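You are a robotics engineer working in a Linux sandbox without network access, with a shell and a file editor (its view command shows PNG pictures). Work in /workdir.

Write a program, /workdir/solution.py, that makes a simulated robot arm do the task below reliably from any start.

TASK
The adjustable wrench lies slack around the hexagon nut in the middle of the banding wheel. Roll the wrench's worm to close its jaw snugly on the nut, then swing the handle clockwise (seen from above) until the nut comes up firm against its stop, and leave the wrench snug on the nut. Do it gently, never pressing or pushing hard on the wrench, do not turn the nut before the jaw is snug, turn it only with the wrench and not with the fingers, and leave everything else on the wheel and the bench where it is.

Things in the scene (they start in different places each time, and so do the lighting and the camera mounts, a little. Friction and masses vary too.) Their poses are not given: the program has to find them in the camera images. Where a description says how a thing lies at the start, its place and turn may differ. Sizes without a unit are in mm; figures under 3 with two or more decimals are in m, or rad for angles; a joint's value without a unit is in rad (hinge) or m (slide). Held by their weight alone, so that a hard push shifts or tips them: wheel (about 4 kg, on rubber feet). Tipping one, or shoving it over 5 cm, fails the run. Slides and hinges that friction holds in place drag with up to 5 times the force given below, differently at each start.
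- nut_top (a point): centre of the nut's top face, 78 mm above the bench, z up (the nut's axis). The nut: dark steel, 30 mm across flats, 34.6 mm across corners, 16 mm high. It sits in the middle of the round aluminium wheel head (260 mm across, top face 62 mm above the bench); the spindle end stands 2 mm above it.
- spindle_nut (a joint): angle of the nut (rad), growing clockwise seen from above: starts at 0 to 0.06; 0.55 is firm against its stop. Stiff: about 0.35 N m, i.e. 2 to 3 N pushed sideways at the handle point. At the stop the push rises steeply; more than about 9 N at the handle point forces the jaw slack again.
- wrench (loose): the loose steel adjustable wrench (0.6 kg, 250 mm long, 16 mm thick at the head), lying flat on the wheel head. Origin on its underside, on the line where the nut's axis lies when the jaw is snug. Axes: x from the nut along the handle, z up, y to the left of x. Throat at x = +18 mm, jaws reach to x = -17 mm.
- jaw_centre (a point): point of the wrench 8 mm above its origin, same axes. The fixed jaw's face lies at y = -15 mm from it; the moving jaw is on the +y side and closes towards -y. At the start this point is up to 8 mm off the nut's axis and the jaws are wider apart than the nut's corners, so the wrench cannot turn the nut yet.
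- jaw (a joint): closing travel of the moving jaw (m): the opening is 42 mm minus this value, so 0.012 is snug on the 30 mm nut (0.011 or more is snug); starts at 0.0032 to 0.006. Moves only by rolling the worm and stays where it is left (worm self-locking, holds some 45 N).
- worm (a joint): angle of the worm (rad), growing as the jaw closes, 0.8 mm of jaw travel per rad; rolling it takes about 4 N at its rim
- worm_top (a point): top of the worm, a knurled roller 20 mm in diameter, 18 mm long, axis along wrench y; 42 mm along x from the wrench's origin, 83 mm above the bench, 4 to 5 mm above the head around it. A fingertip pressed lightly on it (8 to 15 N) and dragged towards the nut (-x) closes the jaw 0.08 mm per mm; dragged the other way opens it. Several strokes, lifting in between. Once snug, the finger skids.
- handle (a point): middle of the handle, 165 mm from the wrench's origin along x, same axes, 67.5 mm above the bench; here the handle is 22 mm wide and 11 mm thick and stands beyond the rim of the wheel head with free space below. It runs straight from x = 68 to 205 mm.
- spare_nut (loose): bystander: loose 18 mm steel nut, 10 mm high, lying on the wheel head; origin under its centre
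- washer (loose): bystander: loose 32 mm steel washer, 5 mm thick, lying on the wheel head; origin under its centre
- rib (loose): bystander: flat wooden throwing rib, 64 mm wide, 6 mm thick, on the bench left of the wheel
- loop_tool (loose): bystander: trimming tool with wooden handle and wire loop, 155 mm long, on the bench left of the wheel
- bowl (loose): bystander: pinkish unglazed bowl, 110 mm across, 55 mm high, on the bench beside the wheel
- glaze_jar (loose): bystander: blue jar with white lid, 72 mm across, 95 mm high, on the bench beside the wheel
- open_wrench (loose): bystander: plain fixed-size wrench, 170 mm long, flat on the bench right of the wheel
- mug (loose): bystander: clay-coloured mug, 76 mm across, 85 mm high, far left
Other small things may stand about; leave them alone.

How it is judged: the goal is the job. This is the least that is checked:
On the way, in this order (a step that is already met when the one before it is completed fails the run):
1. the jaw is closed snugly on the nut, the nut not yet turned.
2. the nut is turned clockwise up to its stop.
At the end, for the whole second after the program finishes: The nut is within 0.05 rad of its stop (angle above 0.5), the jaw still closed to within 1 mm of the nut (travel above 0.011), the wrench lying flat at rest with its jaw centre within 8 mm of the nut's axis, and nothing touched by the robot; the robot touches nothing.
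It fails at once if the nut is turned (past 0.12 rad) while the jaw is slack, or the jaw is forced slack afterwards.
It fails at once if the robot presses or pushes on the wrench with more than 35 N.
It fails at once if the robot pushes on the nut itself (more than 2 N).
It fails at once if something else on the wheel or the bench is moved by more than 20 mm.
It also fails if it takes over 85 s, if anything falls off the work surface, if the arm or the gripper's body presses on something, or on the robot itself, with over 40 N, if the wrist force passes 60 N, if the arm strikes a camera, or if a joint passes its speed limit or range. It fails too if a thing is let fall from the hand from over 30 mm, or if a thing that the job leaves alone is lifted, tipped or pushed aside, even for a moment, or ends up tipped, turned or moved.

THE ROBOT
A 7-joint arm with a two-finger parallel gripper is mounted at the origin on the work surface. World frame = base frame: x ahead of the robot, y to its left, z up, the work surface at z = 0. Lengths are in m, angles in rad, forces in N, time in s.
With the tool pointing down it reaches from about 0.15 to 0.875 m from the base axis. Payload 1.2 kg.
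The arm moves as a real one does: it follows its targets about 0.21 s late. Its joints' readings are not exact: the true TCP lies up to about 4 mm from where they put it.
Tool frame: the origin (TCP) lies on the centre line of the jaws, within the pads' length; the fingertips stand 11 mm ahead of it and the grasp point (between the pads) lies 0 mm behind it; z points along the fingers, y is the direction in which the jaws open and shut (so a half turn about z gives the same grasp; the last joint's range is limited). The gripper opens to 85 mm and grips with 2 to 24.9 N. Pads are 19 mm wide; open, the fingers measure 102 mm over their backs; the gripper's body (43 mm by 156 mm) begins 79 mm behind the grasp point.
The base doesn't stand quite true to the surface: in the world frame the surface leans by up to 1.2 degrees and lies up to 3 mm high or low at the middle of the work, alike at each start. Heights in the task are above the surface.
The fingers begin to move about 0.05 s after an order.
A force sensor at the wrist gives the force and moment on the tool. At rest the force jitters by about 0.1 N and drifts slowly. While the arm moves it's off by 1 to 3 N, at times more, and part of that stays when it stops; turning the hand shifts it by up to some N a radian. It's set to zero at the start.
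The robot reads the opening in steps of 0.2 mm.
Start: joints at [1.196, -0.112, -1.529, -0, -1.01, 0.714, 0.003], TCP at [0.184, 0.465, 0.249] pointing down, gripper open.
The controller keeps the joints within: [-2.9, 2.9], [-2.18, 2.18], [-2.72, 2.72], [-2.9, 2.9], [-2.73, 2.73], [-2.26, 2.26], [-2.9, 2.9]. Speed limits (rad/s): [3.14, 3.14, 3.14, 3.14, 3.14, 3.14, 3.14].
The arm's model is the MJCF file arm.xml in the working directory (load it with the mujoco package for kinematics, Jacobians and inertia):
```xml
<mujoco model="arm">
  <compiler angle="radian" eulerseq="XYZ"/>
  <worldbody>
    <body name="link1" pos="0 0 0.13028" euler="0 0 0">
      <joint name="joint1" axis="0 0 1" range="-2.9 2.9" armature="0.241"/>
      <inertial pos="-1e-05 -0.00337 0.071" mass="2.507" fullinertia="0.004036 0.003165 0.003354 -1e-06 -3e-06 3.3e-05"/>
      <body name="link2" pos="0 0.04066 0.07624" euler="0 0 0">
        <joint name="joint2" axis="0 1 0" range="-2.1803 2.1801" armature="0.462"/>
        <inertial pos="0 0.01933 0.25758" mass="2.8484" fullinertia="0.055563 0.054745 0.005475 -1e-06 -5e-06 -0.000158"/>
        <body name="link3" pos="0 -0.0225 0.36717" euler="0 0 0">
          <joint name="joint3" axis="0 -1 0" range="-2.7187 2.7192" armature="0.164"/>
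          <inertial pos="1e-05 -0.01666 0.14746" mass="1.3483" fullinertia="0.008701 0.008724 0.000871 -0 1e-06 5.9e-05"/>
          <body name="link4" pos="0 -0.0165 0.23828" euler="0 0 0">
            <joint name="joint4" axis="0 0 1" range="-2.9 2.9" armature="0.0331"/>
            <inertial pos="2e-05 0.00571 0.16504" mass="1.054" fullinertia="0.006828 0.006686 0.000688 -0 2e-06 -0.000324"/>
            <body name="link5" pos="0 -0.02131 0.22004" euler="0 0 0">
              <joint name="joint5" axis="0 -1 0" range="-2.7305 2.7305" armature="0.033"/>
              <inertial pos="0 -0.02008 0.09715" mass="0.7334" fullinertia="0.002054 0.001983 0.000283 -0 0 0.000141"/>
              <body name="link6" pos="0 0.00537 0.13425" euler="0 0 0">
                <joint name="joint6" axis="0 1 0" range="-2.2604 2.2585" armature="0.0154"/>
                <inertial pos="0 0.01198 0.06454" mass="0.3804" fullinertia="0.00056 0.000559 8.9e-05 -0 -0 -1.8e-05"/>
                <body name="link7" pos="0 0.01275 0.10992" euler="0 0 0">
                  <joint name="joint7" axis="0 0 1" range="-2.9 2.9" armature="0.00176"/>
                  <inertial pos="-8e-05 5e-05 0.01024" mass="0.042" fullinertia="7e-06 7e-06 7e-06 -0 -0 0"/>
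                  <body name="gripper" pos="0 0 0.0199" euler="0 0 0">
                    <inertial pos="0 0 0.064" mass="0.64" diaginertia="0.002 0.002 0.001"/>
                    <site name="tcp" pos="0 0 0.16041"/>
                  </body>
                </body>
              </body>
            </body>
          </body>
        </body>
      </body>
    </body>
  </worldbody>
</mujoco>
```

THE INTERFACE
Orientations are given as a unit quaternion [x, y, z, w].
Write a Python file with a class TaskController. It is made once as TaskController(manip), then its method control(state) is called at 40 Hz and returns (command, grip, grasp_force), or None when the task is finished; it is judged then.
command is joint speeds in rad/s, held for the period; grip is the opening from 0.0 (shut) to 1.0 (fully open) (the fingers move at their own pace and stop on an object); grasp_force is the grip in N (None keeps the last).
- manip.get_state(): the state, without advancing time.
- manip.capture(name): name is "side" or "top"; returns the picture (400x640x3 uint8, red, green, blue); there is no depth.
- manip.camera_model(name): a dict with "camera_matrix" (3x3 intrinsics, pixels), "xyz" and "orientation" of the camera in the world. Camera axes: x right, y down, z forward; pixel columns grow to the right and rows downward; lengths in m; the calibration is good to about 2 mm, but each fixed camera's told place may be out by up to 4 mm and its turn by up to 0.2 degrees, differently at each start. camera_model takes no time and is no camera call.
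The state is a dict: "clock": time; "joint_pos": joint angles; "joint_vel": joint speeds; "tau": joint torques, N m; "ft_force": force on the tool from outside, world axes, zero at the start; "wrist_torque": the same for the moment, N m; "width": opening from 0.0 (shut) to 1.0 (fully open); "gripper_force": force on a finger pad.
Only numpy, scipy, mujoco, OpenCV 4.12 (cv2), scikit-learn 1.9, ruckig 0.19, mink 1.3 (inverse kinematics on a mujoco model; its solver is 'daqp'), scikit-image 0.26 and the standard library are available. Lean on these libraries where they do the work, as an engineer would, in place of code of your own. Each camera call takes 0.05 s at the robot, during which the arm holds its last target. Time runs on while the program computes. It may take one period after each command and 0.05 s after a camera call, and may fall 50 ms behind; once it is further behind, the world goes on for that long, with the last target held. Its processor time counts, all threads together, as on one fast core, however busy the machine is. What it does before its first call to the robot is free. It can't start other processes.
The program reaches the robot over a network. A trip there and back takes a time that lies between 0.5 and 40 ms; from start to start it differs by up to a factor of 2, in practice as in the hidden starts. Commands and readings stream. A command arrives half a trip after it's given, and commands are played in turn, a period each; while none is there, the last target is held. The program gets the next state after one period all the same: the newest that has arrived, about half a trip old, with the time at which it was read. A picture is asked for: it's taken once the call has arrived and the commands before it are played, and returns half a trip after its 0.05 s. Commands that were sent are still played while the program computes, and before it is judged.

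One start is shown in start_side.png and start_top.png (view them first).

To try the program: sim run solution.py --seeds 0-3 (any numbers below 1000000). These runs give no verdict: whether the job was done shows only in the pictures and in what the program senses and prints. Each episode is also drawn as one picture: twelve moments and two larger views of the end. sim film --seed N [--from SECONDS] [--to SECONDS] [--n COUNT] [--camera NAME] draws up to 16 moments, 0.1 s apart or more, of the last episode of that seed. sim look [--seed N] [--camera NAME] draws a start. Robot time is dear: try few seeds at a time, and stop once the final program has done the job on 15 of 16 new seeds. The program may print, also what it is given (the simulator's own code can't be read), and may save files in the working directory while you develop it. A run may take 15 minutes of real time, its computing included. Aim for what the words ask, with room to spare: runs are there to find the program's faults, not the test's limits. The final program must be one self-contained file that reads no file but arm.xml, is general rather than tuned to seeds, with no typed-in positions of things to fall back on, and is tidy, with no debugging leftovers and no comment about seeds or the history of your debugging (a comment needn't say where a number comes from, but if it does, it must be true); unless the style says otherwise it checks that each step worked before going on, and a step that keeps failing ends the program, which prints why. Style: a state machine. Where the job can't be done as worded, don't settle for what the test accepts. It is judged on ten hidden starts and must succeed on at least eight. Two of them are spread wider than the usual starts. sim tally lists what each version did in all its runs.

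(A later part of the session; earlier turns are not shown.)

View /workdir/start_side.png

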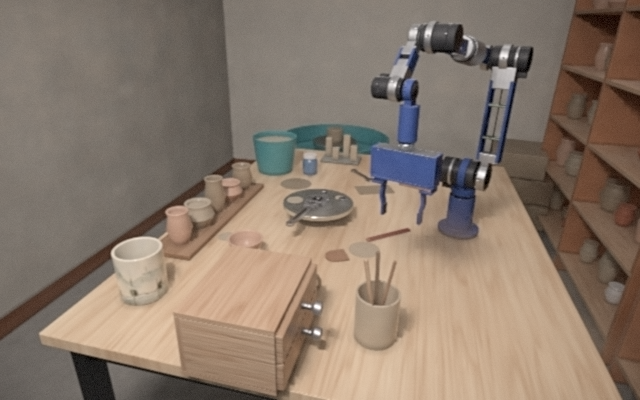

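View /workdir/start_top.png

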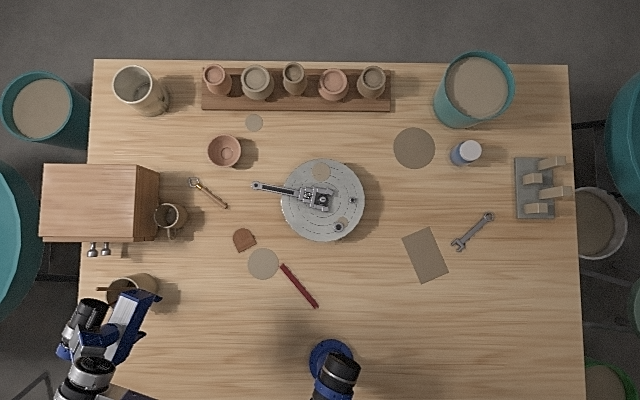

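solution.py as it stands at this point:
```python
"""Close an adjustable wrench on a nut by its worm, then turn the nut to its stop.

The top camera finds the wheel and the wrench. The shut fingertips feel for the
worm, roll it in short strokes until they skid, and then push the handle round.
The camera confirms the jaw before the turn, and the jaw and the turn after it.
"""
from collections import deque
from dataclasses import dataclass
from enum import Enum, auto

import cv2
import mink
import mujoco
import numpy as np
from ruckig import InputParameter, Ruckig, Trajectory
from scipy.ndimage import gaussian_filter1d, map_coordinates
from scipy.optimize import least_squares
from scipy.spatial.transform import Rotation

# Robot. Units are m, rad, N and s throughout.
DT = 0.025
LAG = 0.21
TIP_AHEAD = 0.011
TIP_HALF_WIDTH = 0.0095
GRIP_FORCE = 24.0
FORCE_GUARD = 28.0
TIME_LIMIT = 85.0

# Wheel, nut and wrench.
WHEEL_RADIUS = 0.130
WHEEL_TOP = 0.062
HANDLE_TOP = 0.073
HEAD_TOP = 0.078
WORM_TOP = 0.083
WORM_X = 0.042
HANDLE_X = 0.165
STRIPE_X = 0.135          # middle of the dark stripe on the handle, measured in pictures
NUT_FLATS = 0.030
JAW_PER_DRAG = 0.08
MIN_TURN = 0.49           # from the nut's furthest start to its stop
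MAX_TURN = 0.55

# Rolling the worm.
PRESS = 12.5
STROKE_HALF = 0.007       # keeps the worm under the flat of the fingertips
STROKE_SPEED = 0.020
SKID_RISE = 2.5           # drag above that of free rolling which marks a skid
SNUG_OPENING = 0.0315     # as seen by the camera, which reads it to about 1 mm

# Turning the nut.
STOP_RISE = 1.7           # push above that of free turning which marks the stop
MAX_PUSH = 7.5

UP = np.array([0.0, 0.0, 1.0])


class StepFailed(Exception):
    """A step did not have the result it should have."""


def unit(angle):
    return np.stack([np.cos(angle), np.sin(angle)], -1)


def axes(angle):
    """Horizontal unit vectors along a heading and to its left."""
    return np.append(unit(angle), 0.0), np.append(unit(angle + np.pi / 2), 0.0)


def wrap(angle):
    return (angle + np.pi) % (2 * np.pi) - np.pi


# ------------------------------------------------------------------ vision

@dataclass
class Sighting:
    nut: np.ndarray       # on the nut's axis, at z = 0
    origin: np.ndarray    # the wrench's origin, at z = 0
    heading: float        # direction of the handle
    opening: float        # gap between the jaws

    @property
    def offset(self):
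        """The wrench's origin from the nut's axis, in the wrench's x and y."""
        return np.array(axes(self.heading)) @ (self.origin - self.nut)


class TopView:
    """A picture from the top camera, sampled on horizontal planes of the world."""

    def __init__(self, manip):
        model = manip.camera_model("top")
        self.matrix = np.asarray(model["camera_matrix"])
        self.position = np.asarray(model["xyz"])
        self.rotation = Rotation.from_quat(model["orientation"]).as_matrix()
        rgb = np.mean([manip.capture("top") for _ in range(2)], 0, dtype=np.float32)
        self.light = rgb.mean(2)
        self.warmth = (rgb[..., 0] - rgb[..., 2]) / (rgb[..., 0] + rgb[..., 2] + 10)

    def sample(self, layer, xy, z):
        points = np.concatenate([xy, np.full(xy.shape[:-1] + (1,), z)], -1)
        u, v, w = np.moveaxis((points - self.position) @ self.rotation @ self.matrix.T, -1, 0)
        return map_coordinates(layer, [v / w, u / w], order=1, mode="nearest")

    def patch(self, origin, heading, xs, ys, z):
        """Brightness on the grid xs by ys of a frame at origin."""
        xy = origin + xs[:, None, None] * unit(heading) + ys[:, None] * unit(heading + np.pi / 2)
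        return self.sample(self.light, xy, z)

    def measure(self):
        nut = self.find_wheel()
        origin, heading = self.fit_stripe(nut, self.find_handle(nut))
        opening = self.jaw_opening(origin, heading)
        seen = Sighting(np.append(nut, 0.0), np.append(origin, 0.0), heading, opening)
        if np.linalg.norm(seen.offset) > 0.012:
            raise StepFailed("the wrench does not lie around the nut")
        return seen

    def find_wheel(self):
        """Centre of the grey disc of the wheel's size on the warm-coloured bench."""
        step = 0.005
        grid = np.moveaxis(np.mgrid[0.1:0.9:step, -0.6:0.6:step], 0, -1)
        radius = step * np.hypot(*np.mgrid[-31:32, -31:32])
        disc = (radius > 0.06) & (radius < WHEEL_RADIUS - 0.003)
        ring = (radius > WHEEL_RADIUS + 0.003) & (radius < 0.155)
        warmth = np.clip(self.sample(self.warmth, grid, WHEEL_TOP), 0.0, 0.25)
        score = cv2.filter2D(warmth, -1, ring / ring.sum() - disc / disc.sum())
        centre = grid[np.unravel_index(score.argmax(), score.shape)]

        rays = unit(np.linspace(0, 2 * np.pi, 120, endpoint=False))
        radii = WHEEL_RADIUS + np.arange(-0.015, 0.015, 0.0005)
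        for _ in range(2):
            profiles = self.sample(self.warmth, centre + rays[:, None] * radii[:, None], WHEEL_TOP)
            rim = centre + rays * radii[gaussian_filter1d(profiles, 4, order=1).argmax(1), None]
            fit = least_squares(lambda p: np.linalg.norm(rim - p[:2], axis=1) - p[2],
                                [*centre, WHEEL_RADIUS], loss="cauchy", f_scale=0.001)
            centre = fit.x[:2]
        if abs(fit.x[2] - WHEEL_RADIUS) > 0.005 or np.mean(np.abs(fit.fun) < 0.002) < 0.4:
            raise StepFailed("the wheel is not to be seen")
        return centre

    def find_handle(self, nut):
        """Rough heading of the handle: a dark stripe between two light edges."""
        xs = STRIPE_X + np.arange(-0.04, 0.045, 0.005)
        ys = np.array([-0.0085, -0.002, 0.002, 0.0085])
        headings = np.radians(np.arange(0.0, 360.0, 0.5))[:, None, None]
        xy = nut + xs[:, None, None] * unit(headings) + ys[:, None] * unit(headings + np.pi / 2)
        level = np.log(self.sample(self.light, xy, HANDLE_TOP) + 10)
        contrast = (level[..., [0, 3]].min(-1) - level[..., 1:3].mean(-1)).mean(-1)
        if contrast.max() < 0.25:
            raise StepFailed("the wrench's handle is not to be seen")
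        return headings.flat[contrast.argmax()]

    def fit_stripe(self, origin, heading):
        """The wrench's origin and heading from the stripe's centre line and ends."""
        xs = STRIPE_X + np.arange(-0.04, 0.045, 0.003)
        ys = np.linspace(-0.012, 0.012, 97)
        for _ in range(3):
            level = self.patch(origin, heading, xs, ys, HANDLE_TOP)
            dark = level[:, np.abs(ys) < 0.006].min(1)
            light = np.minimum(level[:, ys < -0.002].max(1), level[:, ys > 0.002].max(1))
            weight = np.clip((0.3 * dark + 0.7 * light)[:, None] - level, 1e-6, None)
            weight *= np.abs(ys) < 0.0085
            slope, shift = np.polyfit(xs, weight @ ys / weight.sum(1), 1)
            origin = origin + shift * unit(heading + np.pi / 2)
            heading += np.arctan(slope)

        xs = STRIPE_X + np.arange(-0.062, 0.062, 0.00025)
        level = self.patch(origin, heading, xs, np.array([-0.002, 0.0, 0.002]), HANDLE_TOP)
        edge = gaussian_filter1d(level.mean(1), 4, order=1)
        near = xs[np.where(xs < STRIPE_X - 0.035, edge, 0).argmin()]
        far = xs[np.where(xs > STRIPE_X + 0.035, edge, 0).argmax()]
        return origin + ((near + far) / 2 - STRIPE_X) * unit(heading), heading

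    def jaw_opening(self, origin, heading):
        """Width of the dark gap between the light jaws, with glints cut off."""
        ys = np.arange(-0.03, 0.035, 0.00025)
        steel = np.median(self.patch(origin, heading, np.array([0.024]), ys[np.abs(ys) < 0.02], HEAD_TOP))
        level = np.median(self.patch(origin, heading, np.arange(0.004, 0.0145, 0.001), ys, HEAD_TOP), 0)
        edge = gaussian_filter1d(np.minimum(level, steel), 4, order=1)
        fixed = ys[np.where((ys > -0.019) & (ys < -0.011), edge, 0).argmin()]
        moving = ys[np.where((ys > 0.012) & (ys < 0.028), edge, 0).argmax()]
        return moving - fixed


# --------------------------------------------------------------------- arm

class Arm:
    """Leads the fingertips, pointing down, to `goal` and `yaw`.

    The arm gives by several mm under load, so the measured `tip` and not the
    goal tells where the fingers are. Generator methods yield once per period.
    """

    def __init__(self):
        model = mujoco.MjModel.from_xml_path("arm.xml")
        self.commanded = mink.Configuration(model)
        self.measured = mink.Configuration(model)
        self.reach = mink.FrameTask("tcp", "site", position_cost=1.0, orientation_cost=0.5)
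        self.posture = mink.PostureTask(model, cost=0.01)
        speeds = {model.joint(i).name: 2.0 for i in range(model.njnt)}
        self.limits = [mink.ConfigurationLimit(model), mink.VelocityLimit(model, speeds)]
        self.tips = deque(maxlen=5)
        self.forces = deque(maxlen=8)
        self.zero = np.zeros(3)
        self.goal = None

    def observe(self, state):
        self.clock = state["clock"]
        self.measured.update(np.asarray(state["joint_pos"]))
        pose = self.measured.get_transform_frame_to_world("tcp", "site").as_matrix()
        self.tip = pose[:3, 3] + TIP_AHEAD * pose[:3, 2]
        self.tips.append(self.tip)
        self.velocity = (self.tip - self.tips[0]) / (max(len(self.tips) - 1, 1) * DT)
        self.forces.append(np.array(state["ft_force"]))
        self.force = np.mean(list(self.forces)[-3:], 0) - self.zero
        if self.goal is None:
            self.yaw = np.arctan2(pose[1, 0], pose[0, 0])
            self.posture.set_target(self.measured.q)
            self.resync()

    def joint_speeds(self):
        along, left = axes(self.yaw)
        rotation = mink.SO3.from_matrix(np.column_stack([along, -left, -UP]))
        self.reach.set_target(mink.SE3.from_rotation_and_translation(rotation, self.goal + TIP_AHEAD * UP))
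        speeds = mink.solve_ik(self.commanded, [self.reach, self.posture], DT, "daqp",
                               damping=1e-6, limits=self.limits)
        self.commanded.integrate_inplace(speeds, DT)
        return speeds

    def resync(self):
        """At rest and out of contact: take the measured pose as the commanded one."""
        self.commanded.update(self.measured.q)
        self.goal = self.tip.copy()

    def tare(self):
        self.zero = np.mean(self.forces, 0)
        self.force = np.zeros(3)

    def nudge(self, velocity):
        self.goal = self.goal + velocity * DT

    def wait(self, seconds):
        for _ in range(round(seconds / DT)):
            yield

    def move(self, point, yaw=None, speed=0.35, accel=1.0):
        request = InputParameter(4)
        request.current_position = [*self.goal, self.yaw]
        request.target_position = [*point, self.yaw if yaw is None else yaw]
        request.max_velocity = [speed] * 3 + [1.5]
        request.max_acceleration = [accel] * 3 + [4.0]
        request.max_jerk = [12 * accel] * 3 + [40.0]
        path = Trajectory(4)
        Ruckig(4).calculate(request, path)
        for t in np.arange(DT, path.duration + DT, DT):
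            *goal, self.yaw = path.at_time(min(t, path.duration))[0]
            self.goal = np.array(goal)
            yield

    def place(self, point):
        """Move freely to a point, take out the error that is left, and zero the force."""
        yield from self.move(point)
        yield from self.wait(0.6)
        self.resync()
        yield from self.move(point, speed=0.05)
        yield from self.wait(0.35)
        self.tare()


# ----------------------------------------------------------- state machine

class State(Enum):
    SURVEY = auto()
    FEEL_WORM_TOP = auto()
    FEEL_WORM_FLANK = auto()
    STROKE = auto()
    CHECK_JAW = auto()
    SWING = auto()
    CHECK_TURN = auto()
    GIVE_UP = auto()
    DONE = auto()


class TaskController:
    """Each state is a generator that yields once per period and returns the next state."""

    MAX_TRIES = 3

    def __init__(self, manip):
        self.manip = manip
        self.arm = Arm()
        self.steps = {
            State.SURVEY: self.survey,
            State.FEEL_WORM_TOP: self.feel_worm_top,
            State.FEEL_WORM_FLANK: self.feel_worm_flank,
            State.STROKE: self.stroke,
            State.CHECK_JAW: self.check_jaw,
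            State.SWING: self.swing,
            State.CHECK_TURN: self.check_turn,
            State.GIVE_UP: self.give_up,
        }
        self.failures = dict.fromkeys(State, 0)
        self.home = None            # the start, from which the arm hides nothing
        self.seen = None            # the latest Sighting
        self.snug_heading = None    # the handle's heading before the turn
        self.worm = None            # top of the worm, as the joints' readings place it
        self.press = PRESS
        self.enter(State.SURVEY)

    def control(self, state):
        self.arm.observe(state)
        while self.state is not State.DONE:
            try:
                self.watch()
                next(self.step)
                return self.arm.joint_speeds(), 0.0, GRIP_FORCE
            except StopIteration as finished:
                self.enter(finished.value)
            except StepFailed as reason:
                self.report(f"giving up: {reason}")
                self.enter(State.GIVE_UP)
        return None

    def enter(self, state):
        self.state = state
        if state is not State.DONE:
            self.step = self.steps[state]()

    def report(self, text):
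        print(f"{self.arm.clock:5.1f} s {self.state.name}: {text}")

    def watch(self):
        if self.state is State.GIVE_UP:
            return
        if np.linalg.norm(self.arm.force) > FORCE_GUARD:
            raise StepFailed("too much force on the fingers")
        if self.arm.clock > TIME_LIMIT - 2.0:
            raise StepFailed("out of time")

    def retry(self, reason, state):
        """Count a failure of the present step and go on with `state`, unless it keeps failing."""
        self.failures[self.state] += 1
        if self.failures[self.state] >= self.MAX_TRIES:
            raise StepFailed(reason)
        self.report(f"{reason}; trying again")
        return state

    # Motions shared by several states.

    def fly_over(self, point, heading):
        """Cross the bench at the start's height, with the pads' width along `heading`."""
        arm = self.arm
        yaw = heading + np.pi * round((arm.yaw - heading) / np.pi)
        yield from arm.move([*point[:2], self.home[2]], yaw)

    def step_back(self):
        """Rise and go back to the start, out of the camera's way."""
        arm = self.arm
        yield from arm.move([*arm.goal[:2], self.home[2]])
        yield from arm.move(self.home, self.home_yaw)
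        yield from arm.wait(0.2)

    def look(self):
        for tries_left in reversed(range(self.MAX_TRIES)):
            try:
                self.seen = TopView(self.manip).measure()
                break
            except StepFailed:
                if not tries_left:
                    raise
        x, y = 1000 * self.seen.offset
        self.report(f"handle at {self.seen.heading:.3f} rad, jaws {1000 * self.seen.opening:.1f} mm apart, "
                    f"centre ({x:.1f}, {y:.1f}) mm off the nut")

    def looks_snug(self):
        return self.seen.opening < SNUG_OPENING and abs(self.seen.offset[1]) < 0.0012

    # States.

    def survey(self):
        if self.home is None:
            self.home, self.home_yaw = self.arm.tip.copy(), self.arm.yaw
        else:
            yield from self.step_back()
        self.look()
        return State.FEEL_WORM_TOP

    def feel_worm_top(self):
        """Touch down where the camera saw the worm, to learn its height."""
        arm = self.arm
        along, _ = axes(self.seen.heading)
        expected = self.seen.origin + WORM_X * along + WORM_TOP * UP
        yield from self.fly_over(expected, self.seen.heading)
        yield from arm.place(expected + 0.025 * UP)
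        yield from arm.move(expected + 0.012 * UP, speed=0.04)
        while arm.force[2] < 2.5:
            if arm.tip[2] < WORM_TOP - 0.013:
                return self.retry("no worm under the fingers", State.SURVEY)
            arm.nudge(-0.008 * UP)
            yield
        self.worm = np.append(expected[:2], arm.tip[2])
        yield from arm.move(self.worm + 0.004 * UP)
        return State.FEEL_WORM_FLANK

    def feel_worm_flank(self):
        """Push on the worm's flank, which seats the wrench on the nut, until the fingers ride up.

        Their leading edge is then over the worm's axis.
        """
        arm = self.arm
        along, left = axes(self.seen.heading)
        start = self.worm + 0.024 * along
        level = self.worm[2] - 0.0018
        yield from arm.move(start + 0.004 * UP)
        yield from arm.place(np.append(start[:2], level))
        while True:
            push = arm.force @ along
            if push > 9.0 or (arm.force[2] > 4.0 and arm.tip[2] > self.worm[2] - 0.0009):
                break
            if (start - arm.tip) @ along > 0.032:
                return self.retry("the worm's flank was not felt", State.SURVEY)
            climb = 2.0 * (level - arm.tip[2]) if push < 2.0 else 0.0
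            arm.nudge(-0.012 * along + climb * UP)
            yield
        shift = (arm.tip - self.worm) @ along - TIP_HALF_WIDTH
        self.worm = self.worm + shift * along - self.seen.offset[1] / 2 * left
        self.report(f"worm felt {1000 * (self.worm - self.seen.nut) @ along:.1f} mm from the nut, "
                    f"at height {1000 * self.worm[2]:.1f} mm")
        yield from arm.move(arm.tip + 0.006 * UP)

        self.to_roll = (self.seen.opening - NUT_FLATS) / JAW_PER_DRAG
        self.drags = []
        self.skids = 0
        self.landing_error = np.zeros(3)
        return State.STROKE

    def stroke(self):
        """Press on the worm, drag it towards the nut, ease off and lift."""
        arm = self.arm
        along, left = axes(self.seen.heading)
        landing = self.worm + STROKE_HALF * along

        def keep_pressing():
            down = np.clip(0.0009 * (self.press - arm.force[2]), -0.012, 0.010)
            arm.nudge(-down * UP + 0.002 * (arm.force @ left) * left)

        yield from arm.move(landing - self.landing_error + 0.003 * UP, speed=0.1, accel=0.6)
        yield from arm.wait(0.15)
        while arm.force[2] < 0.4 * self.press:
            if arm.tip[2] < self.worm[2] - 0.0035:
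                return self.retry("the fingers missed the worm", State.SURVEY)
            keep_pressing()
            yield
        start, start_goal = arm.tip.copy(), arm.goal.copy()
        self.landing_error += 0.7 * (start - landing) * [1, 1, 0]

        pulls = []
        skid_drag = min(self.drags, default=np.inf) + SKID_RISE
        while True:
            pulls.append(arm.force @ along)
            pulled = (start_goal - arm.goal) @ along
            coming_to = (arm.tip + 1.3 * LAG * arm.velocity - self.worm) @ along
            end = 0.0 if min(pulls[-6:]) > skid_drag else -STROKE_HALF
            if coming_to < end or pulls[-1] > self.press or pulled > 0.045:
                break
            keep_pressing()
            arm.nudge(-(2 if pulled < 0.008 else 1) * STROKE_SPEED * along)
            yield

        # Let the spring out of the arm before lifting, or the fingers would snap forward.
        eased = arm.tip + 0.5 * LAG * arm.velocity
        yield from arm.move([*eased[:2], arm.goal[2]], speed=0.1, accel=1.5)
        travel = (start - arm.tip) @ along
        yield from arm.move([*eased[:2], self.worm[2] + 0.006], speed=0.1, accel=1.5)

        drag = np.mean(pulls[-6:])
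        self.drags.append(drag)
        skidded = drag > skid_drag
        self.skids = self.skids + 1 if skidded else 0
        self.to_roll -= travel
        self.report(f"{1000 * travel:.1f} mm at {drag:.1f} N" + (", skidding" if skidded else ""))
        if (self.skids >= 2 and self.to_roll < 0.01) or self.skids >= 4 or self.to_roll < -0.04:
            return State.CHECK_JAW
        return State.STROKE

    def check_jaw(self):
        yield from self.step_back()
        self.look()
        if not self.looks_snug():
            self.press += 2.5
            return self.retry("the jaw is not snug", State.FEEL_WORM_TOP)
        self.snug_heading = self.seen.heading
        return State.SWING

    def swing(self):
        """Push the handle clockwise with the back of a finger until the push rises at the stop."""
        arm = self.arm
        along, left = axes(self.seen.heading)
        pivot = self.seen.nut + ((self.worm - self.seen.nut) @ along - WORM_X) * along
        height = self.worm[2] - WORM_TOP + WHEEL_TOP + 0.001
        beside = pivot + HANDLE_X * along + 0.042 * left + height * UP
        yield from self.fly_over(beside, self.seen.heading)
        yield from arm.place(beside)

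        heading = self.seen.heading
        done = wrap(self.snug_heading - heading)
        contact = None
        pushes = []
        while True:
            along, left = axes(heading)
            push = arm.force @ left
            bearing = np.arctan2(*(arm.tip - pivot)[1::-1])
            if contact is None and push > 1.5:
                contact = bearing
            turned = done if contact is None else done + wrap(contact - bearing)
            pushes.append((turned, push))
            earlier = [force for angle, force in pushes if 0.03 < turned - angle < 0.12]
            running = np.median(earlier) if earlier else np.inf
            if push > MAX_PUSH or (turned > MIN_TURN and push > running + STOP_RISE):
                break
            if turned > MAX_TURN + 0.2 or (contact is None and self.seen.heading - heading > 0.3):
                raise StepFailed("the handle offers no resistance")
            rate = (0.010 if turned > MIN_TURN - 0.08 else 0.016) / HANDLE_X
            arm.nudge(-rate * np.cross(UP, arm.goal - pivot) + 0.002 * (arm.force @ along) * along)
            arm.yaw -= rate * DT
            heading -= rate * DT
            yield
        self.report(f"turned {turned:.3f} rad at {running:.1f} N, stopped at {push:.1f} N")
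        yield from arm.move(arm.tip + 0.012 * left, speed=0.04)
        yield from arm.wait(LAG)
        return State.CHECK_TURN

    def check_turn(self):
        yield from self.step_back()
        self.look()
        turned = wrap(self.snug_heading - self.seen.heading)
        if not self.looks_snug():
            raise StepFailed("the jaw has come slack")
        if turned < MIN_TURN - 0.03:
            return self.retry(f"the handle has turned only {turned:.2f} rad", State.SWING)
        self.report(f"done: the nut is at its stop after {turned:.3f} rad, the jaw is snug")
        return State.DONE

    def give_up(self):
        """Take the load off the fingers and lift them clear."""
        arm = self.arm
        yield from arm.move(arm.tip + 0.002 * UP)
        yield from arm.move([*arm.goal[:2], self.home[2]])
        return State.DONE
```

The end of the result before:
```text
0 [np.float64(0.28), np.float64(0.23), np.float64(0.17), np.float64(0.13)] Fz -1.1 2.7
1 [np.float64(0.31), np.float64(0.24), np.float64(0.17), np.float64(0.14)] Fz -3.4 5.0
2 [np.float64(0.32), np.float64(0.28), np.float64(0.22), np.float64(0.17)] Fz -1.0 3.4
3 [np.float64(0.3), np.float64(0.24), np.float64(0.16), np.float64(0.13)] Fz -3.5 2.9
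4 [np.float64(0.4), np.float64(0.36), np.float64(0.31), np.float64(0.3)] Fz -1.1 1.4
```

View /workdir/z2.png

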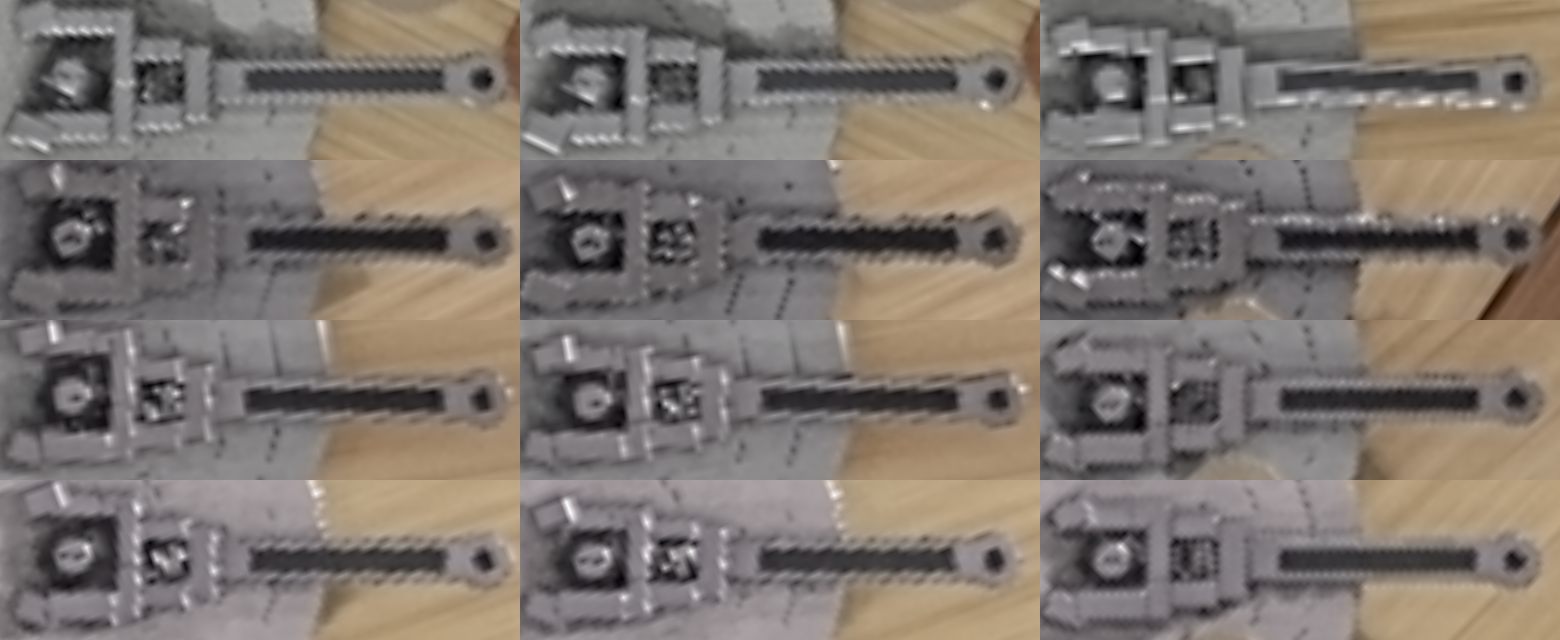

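```bash
cd /workdir; python - <<'E'
s=open('solution.py').read()
def rep(a,b):
    global s
    assert s.count(a)==1,a
    s=s.replace(a,b)
def between(a,b,new):
    global s
    i=s.index(a); j=s.index(b,i); s=s[:i]+new+s[j:]
rep("PRESS = 12.5","PRESS = 13.0")
rep("SNUG_OPENING = 0.0315     #","SNUG_OPENING = 0.032      #")
between("STOP_RISE =","UP = np","""STOP_RISE = 1.3           # push above that of free turning which marks the stop
MAX_PUSH = 9.0            # more would force the jaw open

""")
rep('''(self.origin - self.nut)

''','''(self.origin - self.nut)

    @property
    def bearing(self):
        """Direction from the nut to the stripe: the finer measure of heading once the jaw is snug."""
        x, y = self.offset
        return self.heading + np.arctan2(y, x + STRIPE_X)

''')
rep('''        self.force = np.mean(list(self.forces)[-3:], 0) - self.zero
''','''        self.force = np.mean(list(self.forces)[-3:], 0) - self.zero
        self.smooth_force = np.mean(self.forces, 0) - self.zero
''')
rep("        self.force = np.zeros(3)\n","        self.force = self.smooth_force = np.zeros(3)\n")
rep('''    CHECK_JAW = auto()
''','''    CHECK_JAW = auto()
    BACK_TO_WORM = auto()
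    GO_TO_HANDLE = auto()
''')
rep('''            State.SWING: self.swing,
''','''            State.BACK_TO_WORM: self.back_to_worm,
            State.GO_TO_HANDLE: self.go_to_handle,
            State.SWING: self.swing,
''')
between("        self.home = None  ","        self.enter(State.SURVEY)",'''        self.home = None                    # the start, from which the arm hides nothing
        self.home_yaw = None
        self.seen = None                    # the latest Sighting
        self.worm = None                    # top of the worm, as the joints' readings place it
        self.pivot = None                   # the nut's axis, likewise, at the height for pushing
        self.press = PRESS
        self.to_roll = None                 # drag still needed to close the jaw
        self.drags = []                     # force at the end of each stroke
        self.skids = 0                      # strokes in a row that skidded
        self.landing_error = np.zeros(3)
        self.snug_bearing = None            # the handle's bearing before the turn
        self.free_push = np.inf             # force that keeps the nut turning
        self.felt_stop = False
''')
rep('''        self.report(f"handle at {self.seen.heading:.3f} rad''','''        self.to_roll = (self.seen.opening - NUT_FLATS) / JAW_PER_DRAG
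        self.report(f"handle at {self.seen.heading:.3f} rad''')
rep("abs(self.seen.offset[1]) < 0.0012","np.linalg.norm(self.seen.offset) < 0.006")
between('''
        self.to_roll = (self.seen.opening - NUT_FLATS) / JAW_PER_DRAG
        self.drags = []''',"        return State.STROKE","")
rep("landing - self.landing_error + 0.003 * UP","landing - self.landing_error + 0.0035 * UP")
rep("[*eased[:2], arm.goal[2]]","[*eased[:2], arm.goal[2] + 0.001]")
between("        if (self.skids >= 2 and","    def give_up",'''        if self.skids >= (3 if self.to_roll < 0.015 else 5) or self.to_roll < -0.04:
            return State.CHECK_JAW
        if len(self.drags) >= MAX_STROKES:
            raise StepFailed("the worm does not roll")
        return State.STROKE

    def check_jaw(self):
        yield from self.step_back()
        self.look()
        if not self.looks_snug():
            return self.retry("the jaw is not snug", State.BACK_TO_WORM)
        self.snug_bearing = self.seen.bearing
        return State.GO_TO_HANDLE

    def back_to_worm(self):
        """Return for more strokes, to be pressed a little harder."""
        self.press += 2.0
        self.skids = 1
        yield from self.fly_over(self.worm, self.seen.heading)
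        yield from self.arm.place(self.worm + 0.012 * UP)
        return State.STROKE

    def go_to_handle(self):
        """Lower the fingers beside the handle, on its anticlockwise side."""
        arm = self.arm
        along, left = axes(self.seen.bearing)
        if self.pivot is None:
            camera_error = (self.worm - self.seen.nut) @ along - WORM_X
            height = self.worm[2] - WORM_TOP + WHEEL_TOP + 0.001
            self.pivot = self.seen.nut + camera_error * along + height * UP
        beside = self.pivot + HANDLE_X * along + 0.042 * left
        yield from self.fly_over(beside, self.seen.bearing)
        yield from arm.place(beside + 0.025 * UP)
        yield from arm.move(beside, speed=0.04)
        yield from arm.wait(0.4)
        if np.linalg.norm(arm.smooth_force) > 3.0:
            raise StepFailed("something is in the way beside the handle")
        arm.tare()
        return State.SWING

    def swing(self):
        """Push the handle clockwise with the back of a finger until the push rises at the stop."""
        arm = self.arm
        heading = self.seen.bearing
        turned_before = wrap(self.snug_bearing - heading)
        contact = None
        history = []
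        while True:
            along, left = axes(heading)
            push = arm.smooth_force @ left
            x, y, _ = arm.tip - self.pivot
            if contact is None and push > 1.5:
                contact = np.arctan2(y, x)
            swung = 0.0 if contact is None else wrap(contact - np.arctan2(y, x))
            turned = turned_before + swung
            history.append((swung, push))
            if swung > 0.17:
                self.free_push = np.median([force for angle, force in history if 0.03 < swung - angle < 0.12])

            self.felt_stop = turned > MIN_TURN and push > min(self.free_push + STOP_RISE, MAX_PUSH)
            if self.felt_stop or push > MAX_PUSH:
                break
            if turned > MAX_TURN + 0.2 or (contact is None and self.seen.bearing - heading > 0.35):
                raise StepFailed("the handle meets no stop")

            careful = turned > MIN_TURN - 0.05 or push > MAX_PUSH - 1.5
            rate = (0.009 if careful else 0.016) / HANDLE_X
            # Give way along the handle and up or down, so that the wrench stays seated and flat.
            give = 0.001 * (arm.force @ along) * along + 0.0005 * (arm.force[2] - 0.5) * UP
            arm.nudge(-rate * np.cross(UP, arm.goal - self.pivot) + (0.0 if contact is None else give))
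            arm.goal[2] = np.clip(arm.goal[2], self.pivot[2] - 0.005, self.pivot[2] + 0.005)
            arm.yaw -= rate * DT
            heading -= rate * DT
            yield
        self.report(f"turned {turned:.3f} rad at {self.free_push:.1f} N, stopped at {push:.1f} N")
        yield from arm.move(arm.tip + 0.012 * left, speed=0.04)
        yield from arm.wait(LAG)
        return State.CHECK_TURN

    def check_turn(self):
        yield from self.step_back()
        self.look()
        turned = wrap(self.snug_bearing - self.seen.bearing)
        if not self.looks_snug():
            raise StepFailed("the jaw has come slack")
        if not self.felt_stop or turned < MIN_TURN - 0.015:
            return self.retry(f"the nut is not at its stop after {turned:.2f} rad", State.GO_TO_HANDLE)
        self.report(f"done: the nut is at its stop after {turned:.3f} rad, the jaw is snug")
        return State.DONE

''')
rep("SNUG_OPENING = ","MAX_STROKES = 20\nSNUG_OPENING = ")
open('solution.py','w').write(s)
E
cat solution.py devtail.txt > dev.py; sim run dev.py --seeds 4-7; python sw.py 5 6 7 8
```

View /workdir/z.png

```text
seed 4: ran (62.01 s, 0.12 s of it while the program computed)
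  peaks (forces smoothed over 0.04 s; joint_speed as a share of its limit): {'wrist_N': 16.53, 'joint_speed': 0.32}
  printed:
      0.0 s SURVEY: handle at 1.226 rad, jaws 37.0 mm apart, centre (4.2, -2.8) mm off the nut
     10.4 s FEEL_WORM_FLANK: worm felt 40.9 mm from the nut, at height 81.2 mm
     13.8 s STROKE: 14.6 mm at 5.2 N
     16.8 s STROKE: 13.0 mm at 4.9 N
     19.8 s STROKE: 11.5 mm at 5.6 N
     22.8 s STROKE: 11.3 mm at 6.2 N
     25.8 s STROKE: 12.9 mm at 6.3 N
     28.8 s STROKE: 12.5 mm at 6.2 N
     32.1 s STROKE: 13.2 mm at 7.2 N
     35.1 s STROKE: 7.6 mm at 9.1 N, skidding
     37.9 s STROKE: 6.0 mm at 9.3 N, skidding
     40.8 s STROKE: 5.3 mm at 9.2 N, skidding
     43.4 s CHECK_JAW: handle at 1.213 rad, jaws 30.8 mm apart, centre (-1.6, 0.0) mm off the nut
     56.9 s SWING: turned 0.575 rad at 7.3 N, stopped at 8.7 N
     60.4 s CHECK_TURN: handle at 0.699 rad, jaws 30.0 mm apart, centre (-1.0, 0.6) mm off the nut
     60.4 s CHECK_TURN: done: the nut is at its stop after 0.509 rad, the jaw is snug
    logs/006.pkl
seed 5: ran (56.31 s, 0.11 s of it while the program computed)
  peaks (forces smoothed over 0.04 s; joint_speed as a share of its limit): {'wrist_N': 17.43, 'joint_speed': 0.34}
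  printed:
      0.0 s SURVEY: handle at 1.301 rad, jaws 35.8 mm apart, centre (1.1, -3.8) mm off the nut
      9.9 s FEEL_WORM_FLANK: worm felt 43.0 mm from the nut, at height 80.9 mm
     13.3 s STROKE: 14.4 mm at 4.9 N
     16.4 s STROKE: 12.9 mm at 5.6 N
     19.4 s STROKE: 12.7 mm at 6.2 N
     22.5 s STROKE: 11.9 mm at 6.2 N
     25.7 s STROKE: 12.4 mm at 7.2 N
     28.7 s STROKE: 7.5 mm at 9.5 N, skidding
     31.7 s STROKE: 7.3 mm at 9.7 N, skidding
     34.8 s STROKE: 6.4 mm at 9.7 N, skidding
     37.2 s CHECK_JAW: handle at 1.342 rad, jaws 29.5 mm apart, centre (-1.5, -0.9) mm off the nut
     51.3 s SWING: turned 0.615 rad at 6.0 N, stopped at 7.4 N
     54.7 s CHECK_TURN: handle at 0.773 rad, jaws 29.5 mm apart, centre (-1.4, 0.6) mm off the nut
     54.7 s CHECK_TURN: done: the nut is at its stop after 0.559 rad, the jaw is snug
    logs/005.pkl
seed 6: ran (68.23 s, 0.09 s of it while the program computed)
  peaks (forces smoothed over 0.04 s; joint_speed as a share of its limit): {'wrist_N': 16.66, 'joint_speed': 0.32}
  printed:
      0.0 s SURVEY: handle at 1.128 rad, jaws 38.5 mm apart, centre (6.2, -3.3) mm off the nut
     10.7 s FEEL_WORM_FLANK: worm felt 44.0 mm from the nut, at height 81.4 mm
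     14.2 s STROKE: 13.7 mm at 5.3 N
     17.2 s STROKE: 12.1 mm at 5.5 N
     20.3 s STROKE: 12.6 mm at 5.5 N
     23.4 s STROKE: 11.9 mm at 5.8 N
     26.5 s STROKE: 12.0 mm at 6.2 N
     29.6 s STROKE: 12.4 mm at 6.3 N
     32.8 s STROKE: 11.7 mm at 6.7 N
     35.9 s STROKE: 12.0 mm at 6.8 N
     39.1 s STROKE: 6.0 mm at 9.0 N, skidding
     42.2 s STROKE: 6.8 mm at 11.5 N, skidding
     45.2 s STROKE: 5.2 mm at 11.1 N, skidding
     48.2 s CHECK_JAW: handle at 1.098 rad, jaws 29.5 mm apart, centre (-0.6, 0.0) mm off the nut
     62.5 s SWING: turned 0.573 rad at 5.2 N, stopped at 6.6 N
     66.7 s CHECK_TURN: handle at 0.576 rad, jaws 27.5 mm apart, centre (-0.2, -0.2) mm off the nut
     66.7 s CHECK_TURN: done: the nut is at its stop after 0.524 rad, the jaw is snug
    logs/008.pkl
seed 7: ran (63.42 s, 0.09 s of it while the program computed)
  peaks (forces smoothed over 0.04 s; joint_speed as a share of its limit): {'wrist_N': 15.13, 'joint_speed': 0.34}
  printed:
      0.0 s SURVEY: handle at 1.319 rad, jaws 36.5 mm apart, centre (1.7, -2.7) mm off the nut
     10.1 s FEEL_WORM_FLANK: worm felt 44.0 mm from the nut, at height 80.1 mm
     13.6 s STROKE: 14.8 mm at 5.9 N
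     16.7 s STROKE: 12.6 mm at 5.5 N
     19.7 s STROKE: 11.0 mm at 5.4 N
     22.9 s STROKE: 14.0 mm at 5.8 N
     26.0 s STROKE: 12.3 mm at 6.4 N
     29.2 s STROKE: 12.6 mm at 6.4 N
     32.3 s STROKE: 12.6 mm at 6.3 N
     35.6 s STROKE: 9.6 mm at 9.8 N, skidding
     38.7 s STROKE: 6.0 mm at 10.0 N, skidding
     41.7 s STROKE: 5.2 mm at 9.8 N, skidding
     44.3 s CHECK_JAW: handle at 1.265 rad, jaws 29.0 mm apart, centre (-1.0, 0.1) mm off the nut
     58.1 s SWING: turned 0.577 rad at 5.7 N, stopped at 7.0 N
     61.8 s CHECK_TURN: handle at 0.732 rad, jaws 27.3 mm apart, centre (-0.7, -0.2) mm off the nut
     61.8 s CHECK_TURN: done: the nut is at its stop after 0.536 rad, the jaw is snug
    logs/007.pkl
seed 4 drawn, picture: /workdir/pics/film_19_4.png
seed 5 drawn, picture: /workdir/pics/film_19_5.png
seed 6 drawn, picture: /workdir/pics/film_19_6.png
seed 7 drawn, picture: /workdir/pics/film_19_7.png
4 run
```

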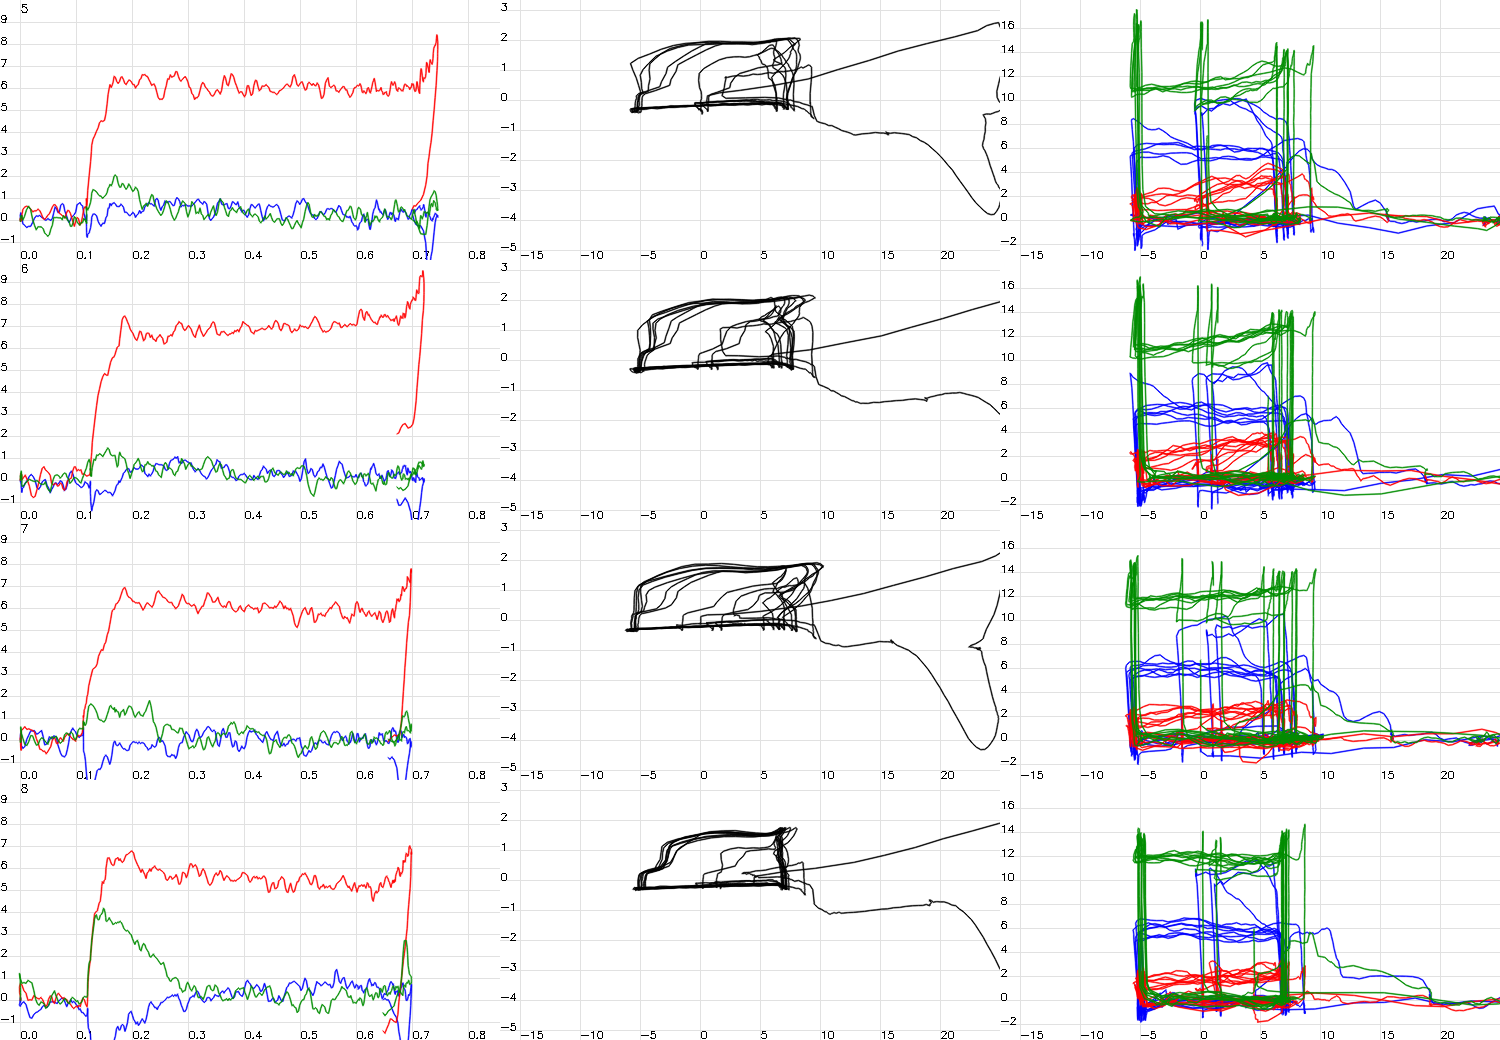

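```bash
cd /workdir; python - <<'E'
import pickle,numpy as np
np.set_printoptions(precision=2,suppress=True)
for n in range(1,9):
    log,pics,info=pickle.load(open('logs/%03d.pkl'%n,'rb'))
    G=lambda k:np.array([l[k] for l in log]); tag=G('tag'); f=G('ft_force'); yaw=G('goal')[:,3]; z=G('tip')[:,2]
    out=[]
    i=np.where(tag=='FEEL_WORM_TOP')[0][-1]; s=np.where(tag=='SWING')[0]; j=np.where(tag=='CHECK_JAW')[0][-1]; k=np.where(tag=='CHECK_TURN')[0]
    s0=s[0] if n>4 else s[np.argmax(z[s]<0.07)]+20
    for nm,I in (('worm',slice(i-50,i-25)),('home',slice(j-4,j)),('start',slice(s0,s0+20)),('end',slice(k[0]+8,k[0]+35)),('home',slice(-5,None))): out.append('%s %.2f %s'%(nm,yaw[I].mean()-yaw[0],f[I].mean(0)))
    print(n,' | '.join(out))
E
```

```text
1 worm 0.82 [0.96 1.69 0.22] | home -0.00 [0.13 1.25 0.74] | start 0.80 [0.99 1.42 0.15] | end 0.10 [ 0.43  0.32 -0.39] | home -0.00 [-0.26 -0.    0.18]
2 worm -0.05 [-0.18 -0.21  0.21] | home 0.00 [-0.71  0.6  -0.42] | start -0.03 [-0.06 -0.32  0.16] | end -0.82 [-0.68 -1.04 -0.86] | home 0.00 [-0.79 -0.32 -0.01]
3 worm 0.22 [-0.02  0.01 -0.34] | home -0.00 [-0.81 -0.05  0.37] | start 0.22 [-0.15 -0.13 -0.34] | end -0.47 [ 0.43 -0.12 -0.77] | home -0.00 [ 0.1  -0.2  -0.24]
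4 worm 0.03 [ 0.35  0.21 -0.04] | home -0.00 [-0.24  0.14 -1.05] | start 0.02 [ 0.2   0.01 -0.  ] | end -0.39 [-0.78  0.47 -0.28] | home -0.00 [ 0.21 -0.14 -0.07]
5 worm 0.11 [ 0.23 -0.16 -0.05] | home -0.00 [-0.07  0.19 -0.34] | start 0.11 [-0.16 -0.35  0.11] | end -0.65 [ 0.53 -0.08 -0.69] | home -0.00 [-0.15 -0.26 -0.78]
6 worm 0.03 [ 0.35  0.21 -0.04] | home -0.00 [-0.19 -0.69 -0.76] | start -0.01 [ 0.25  0.08 -0.07] | end -0.74 [-0.02  0.72 -0.67] | home -0.00 [-0.2   0.38 -0.  ]
7 worm 0.12 [-0.18  0.06 -0.01] | home -0.00 [-0.3   0.25 -0.91] | start 0.04 [-0.1  -0.11  0.03] | end -0.69 [-0.54 -1.4   0.23] | home -0.00 [-0.81 -0.41 -0.72]
8 worm -0.07 [-0.11 -0.06  0.3 ] | home 0.00 [-1.06  1.58  0.38] | start -0.12 [-0.1   0.11  0.47] | end -0.89 [ 1.41 -1.24  0.07] | home 0.00 [-0.45 -0.14 -0.13]
```

```bash
cd /workdir; python - <<'E'
s=open('solution.py').read()
def rep(a,b):
    global s
    assert s.count(a)==1,a
    s=s.replace(a,b)
def between(a,b,new):
    global s
    i=s.index(a); j=s.index(b,i); s=s[:i]+new+s[j:]
rep("            arm.yaw -= rate * DT\n","")
rep('''"""Lower the fingers beside the handle, on its anticlockwise side."""''','''"""Lower the fingers beside the handle, on its anticlockwise side.

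        The hand already takes the yaw for the swing's end: turning it on the way
        would shift the force reading.
        """''')
rep("self.fly_over(beside, self.seen.bearing)","self.fly_over(beside, self.snug_bearing - MIN_TURN)")
between("            careful = turned","            # Give way",'''            if turned < MIN_TURN - 0.05:
                speed = np.interp(push, [7.0, 8.0], [0.016, 0.010])
            else:
                speed = np.interp(push, [5.0, 7.5], [0.009, 0.005])
            rate = speed / HANDLE_X
''')
rep("start = self.worm + 0.024 * along","start = self.worm + 0.028 * along")
rep("level = self.worm[2] - 0.0018","level = self.worm[2] - 0.0017")
between("            if push > 9.0 or","            arm.nudge(-0.012",'''            swept = (start - arm.tip) @ along
            if push > 11.0 or (arm.force[2] > 4.0 and arm.tip[2] > self.worm[2] - 0.0009):
                break
            if swept > 0.036:
                return self.retry("the worm's flank was not felt", State.SURVEY)
            climb = 1.5 * (level - arm.tip[2]) if swept > 0.002 and push < 2.0 else 0.0
''')
rep("1.3 * LAG * arm.velocity","LAG * arm.velocity")
open('solution.py','w').write(s)
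E
cat solution.py devtail.txt > dev.py; sim run dev.py --seeds 8-11 | grep -v "STROKE.*N$"; python sw.py 9 10 11 12
```

View /workdir/z.png

```text
seed 8: ran (71.5 s, 0.12 s of it while the program computed)
  peaks (forces smoothed over 0.04 s; joint_speed as a share of its limit): {'wrist_N': 17.37, 'joint_speed': 0.38}
  printed:
      0.0 s SURVEY: handle at 1.517 rad, jaws 26.3 mm apart, centre (-2.5, -3.2) mm off the nut
     12.3 s FEEL_WORM_FLANK: the worm's flank was not felt; trying again
     15.2 s SURVEY: handle at 1.495 rad, jaws 36.5 mm apart, centre (-0.5, -6.3) mm off the nut
     25.2 s FEEL_WORM_FLANK: worm felt 47.0 mm from the nut, at height 81.7 mm
     44.0 s STROKE: 7.3 mm at 9.1 N, skidding
     46.9 s STROKE: 7.5 mm at 8.9 N, skidding
     50.0 s STROKE: 8.1 mm at 11.9 N, skidding
     52.9 s CHECK_JAW: handle at 1.538 rad, jaws 30.3 mm apart, centre (-1.5, -1.2) mm off the nut
     66.6 s SWING: turned 0.585 rad at 5.3 N, stopped at 6.6 N
     69.9 s CHECK_TURN: handle at 0.978 rad, jaws 29.8 mm apart, centre (-0.4, 0.4) mm off the nut
     69.9 s CHECK_TURN: done: the nut is at its stop after 0.549 rad, the jaw is snug
    logs/012.pkl
seed 9: ran (53.08 s, 0.09 s of it while the program computed)
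  peaks (forces smoothed over 0.04 s; joint_speed as a share of its limit): {'wrist_N': 22.0, 'joint_speed': 0.36}
  printed:
      0.0 s SURVEY: handle at 1.484 rad, jaws 32.5 mm apart, centre (-3.0, -3.3) mm off the nut
     11.2 s FEEL_WORM_FLANK: worm felt 43.5 mm from the nut, at height 81.9 mm
     33.4 s CHECK_JAW: handle at 1.394 rad, jaws 31.0 mm apart, centre (0.2, -1.8) mm off the nut
     47.9 s SWING: turned 0.631 rad at 3.9 N, stopped at 5.2 N
     51.5 s CHECK_TURN: handle at 0.793 rad, jaws 31.8 mm apart, centre (-0.5, -0.1) mm off the nut
     51.5 s CHECK_TURN: done: the nut is at its stop after 0.589 rad, the jaw is snug
    logs/009.pkl
seed 10: ran (60.39 s, 0.09 s of it while the program computed)
  peaks (forces smoothed over 0.04 s; joint_speed as a share of its limit): {'wrist_N': 16.08, 'joint_speed': 0.32}
  printed:
      0.0 s SURVEY: handle at 1.063 rad, jaws 36.5 mm apart, centre (3.5, -3.4) mm off the nut
     10.9 s FEEL_WORM_FLANK: worm felt 41.1 mm from the nut, at height 81.6 mm
     30.2 s STROKE: 9.2 mm at 8.6 N, skidding
     33.2 s STROKE: 6.4 mm at 10.1 N, skidding
     36.2 s STROKE: 6.1 mm at 9.5 N, skidding
     39.2 s CHECK_JAW: handle at 1.025 rad, jaws 30.3 mm apart, centre (-1.0, 0.2) mm off the nut
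     55.0 s SWING: turned 0.595 rad at 6.9 N, stopped at 8.2 N
     58.8 s CHECK_TURN: handle at 0.490 rad, jaws 29.0 mm apart, centre (-0.3, -0.3) mm off the nut
     58.8 s CHECK_TURN: done: the nut is at its stop after 0.539 rad, the jaw is snug
    logs/011.pkl
seed 11: ran (60.26 s, 0.1 s of it while the program computed)
  peaks (forces smoothed over 0.04 s; joint_speed as a share of its limit): {'wrist_N': 18.16, 'joint_speed': 0.32}
  printed:
      0.0 s SURVEY: handle at 1.220 rad, jaws 36.8 mm apart, centre (1.9, -1.3) mm off the nut
     10.1 s FEEL_WORM_FLANK: worm felt 45.1 mm from the nut, at height 81.3 mm
     32.5 s STROKE: 6.9 mm at 8.7 N, skidding
     35.5 s STROKE: 6.8 mm at 10.1 N, skidding
     38.5 s STROKE: 6.5 mm at 9.7 N, skidding
     41.0 s CHECK_JAW: handle at 1.202 rad, jaws 30.0 mm apart, centre (-1.4, 0.4) mm off the nut
     55.3 s SWING: turned 0.554 rad at 6.9 N, stopped at 8.2 N
     58.7 s CHECK_TURN: handle at 0.692 rad, jaws 29.3 mm apart, centre (-1.1, 1.2) mm off the nut
     58.7 s CHECK_TURN: done: the nut is at its stop after 0.505 rad, the jaw is snug
    logs/010.pkl
seed 8 drawn, picture: /workdir/pics/film_23_8.png
seed 9 drawn, picture: /workdir/pics/film_23_9.png
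seed 10 drawn, picture: /workdir/pics/film_23_10.png
seed 11 drawn, picture: /workdir/pics/film_23_11.png
4 run
```

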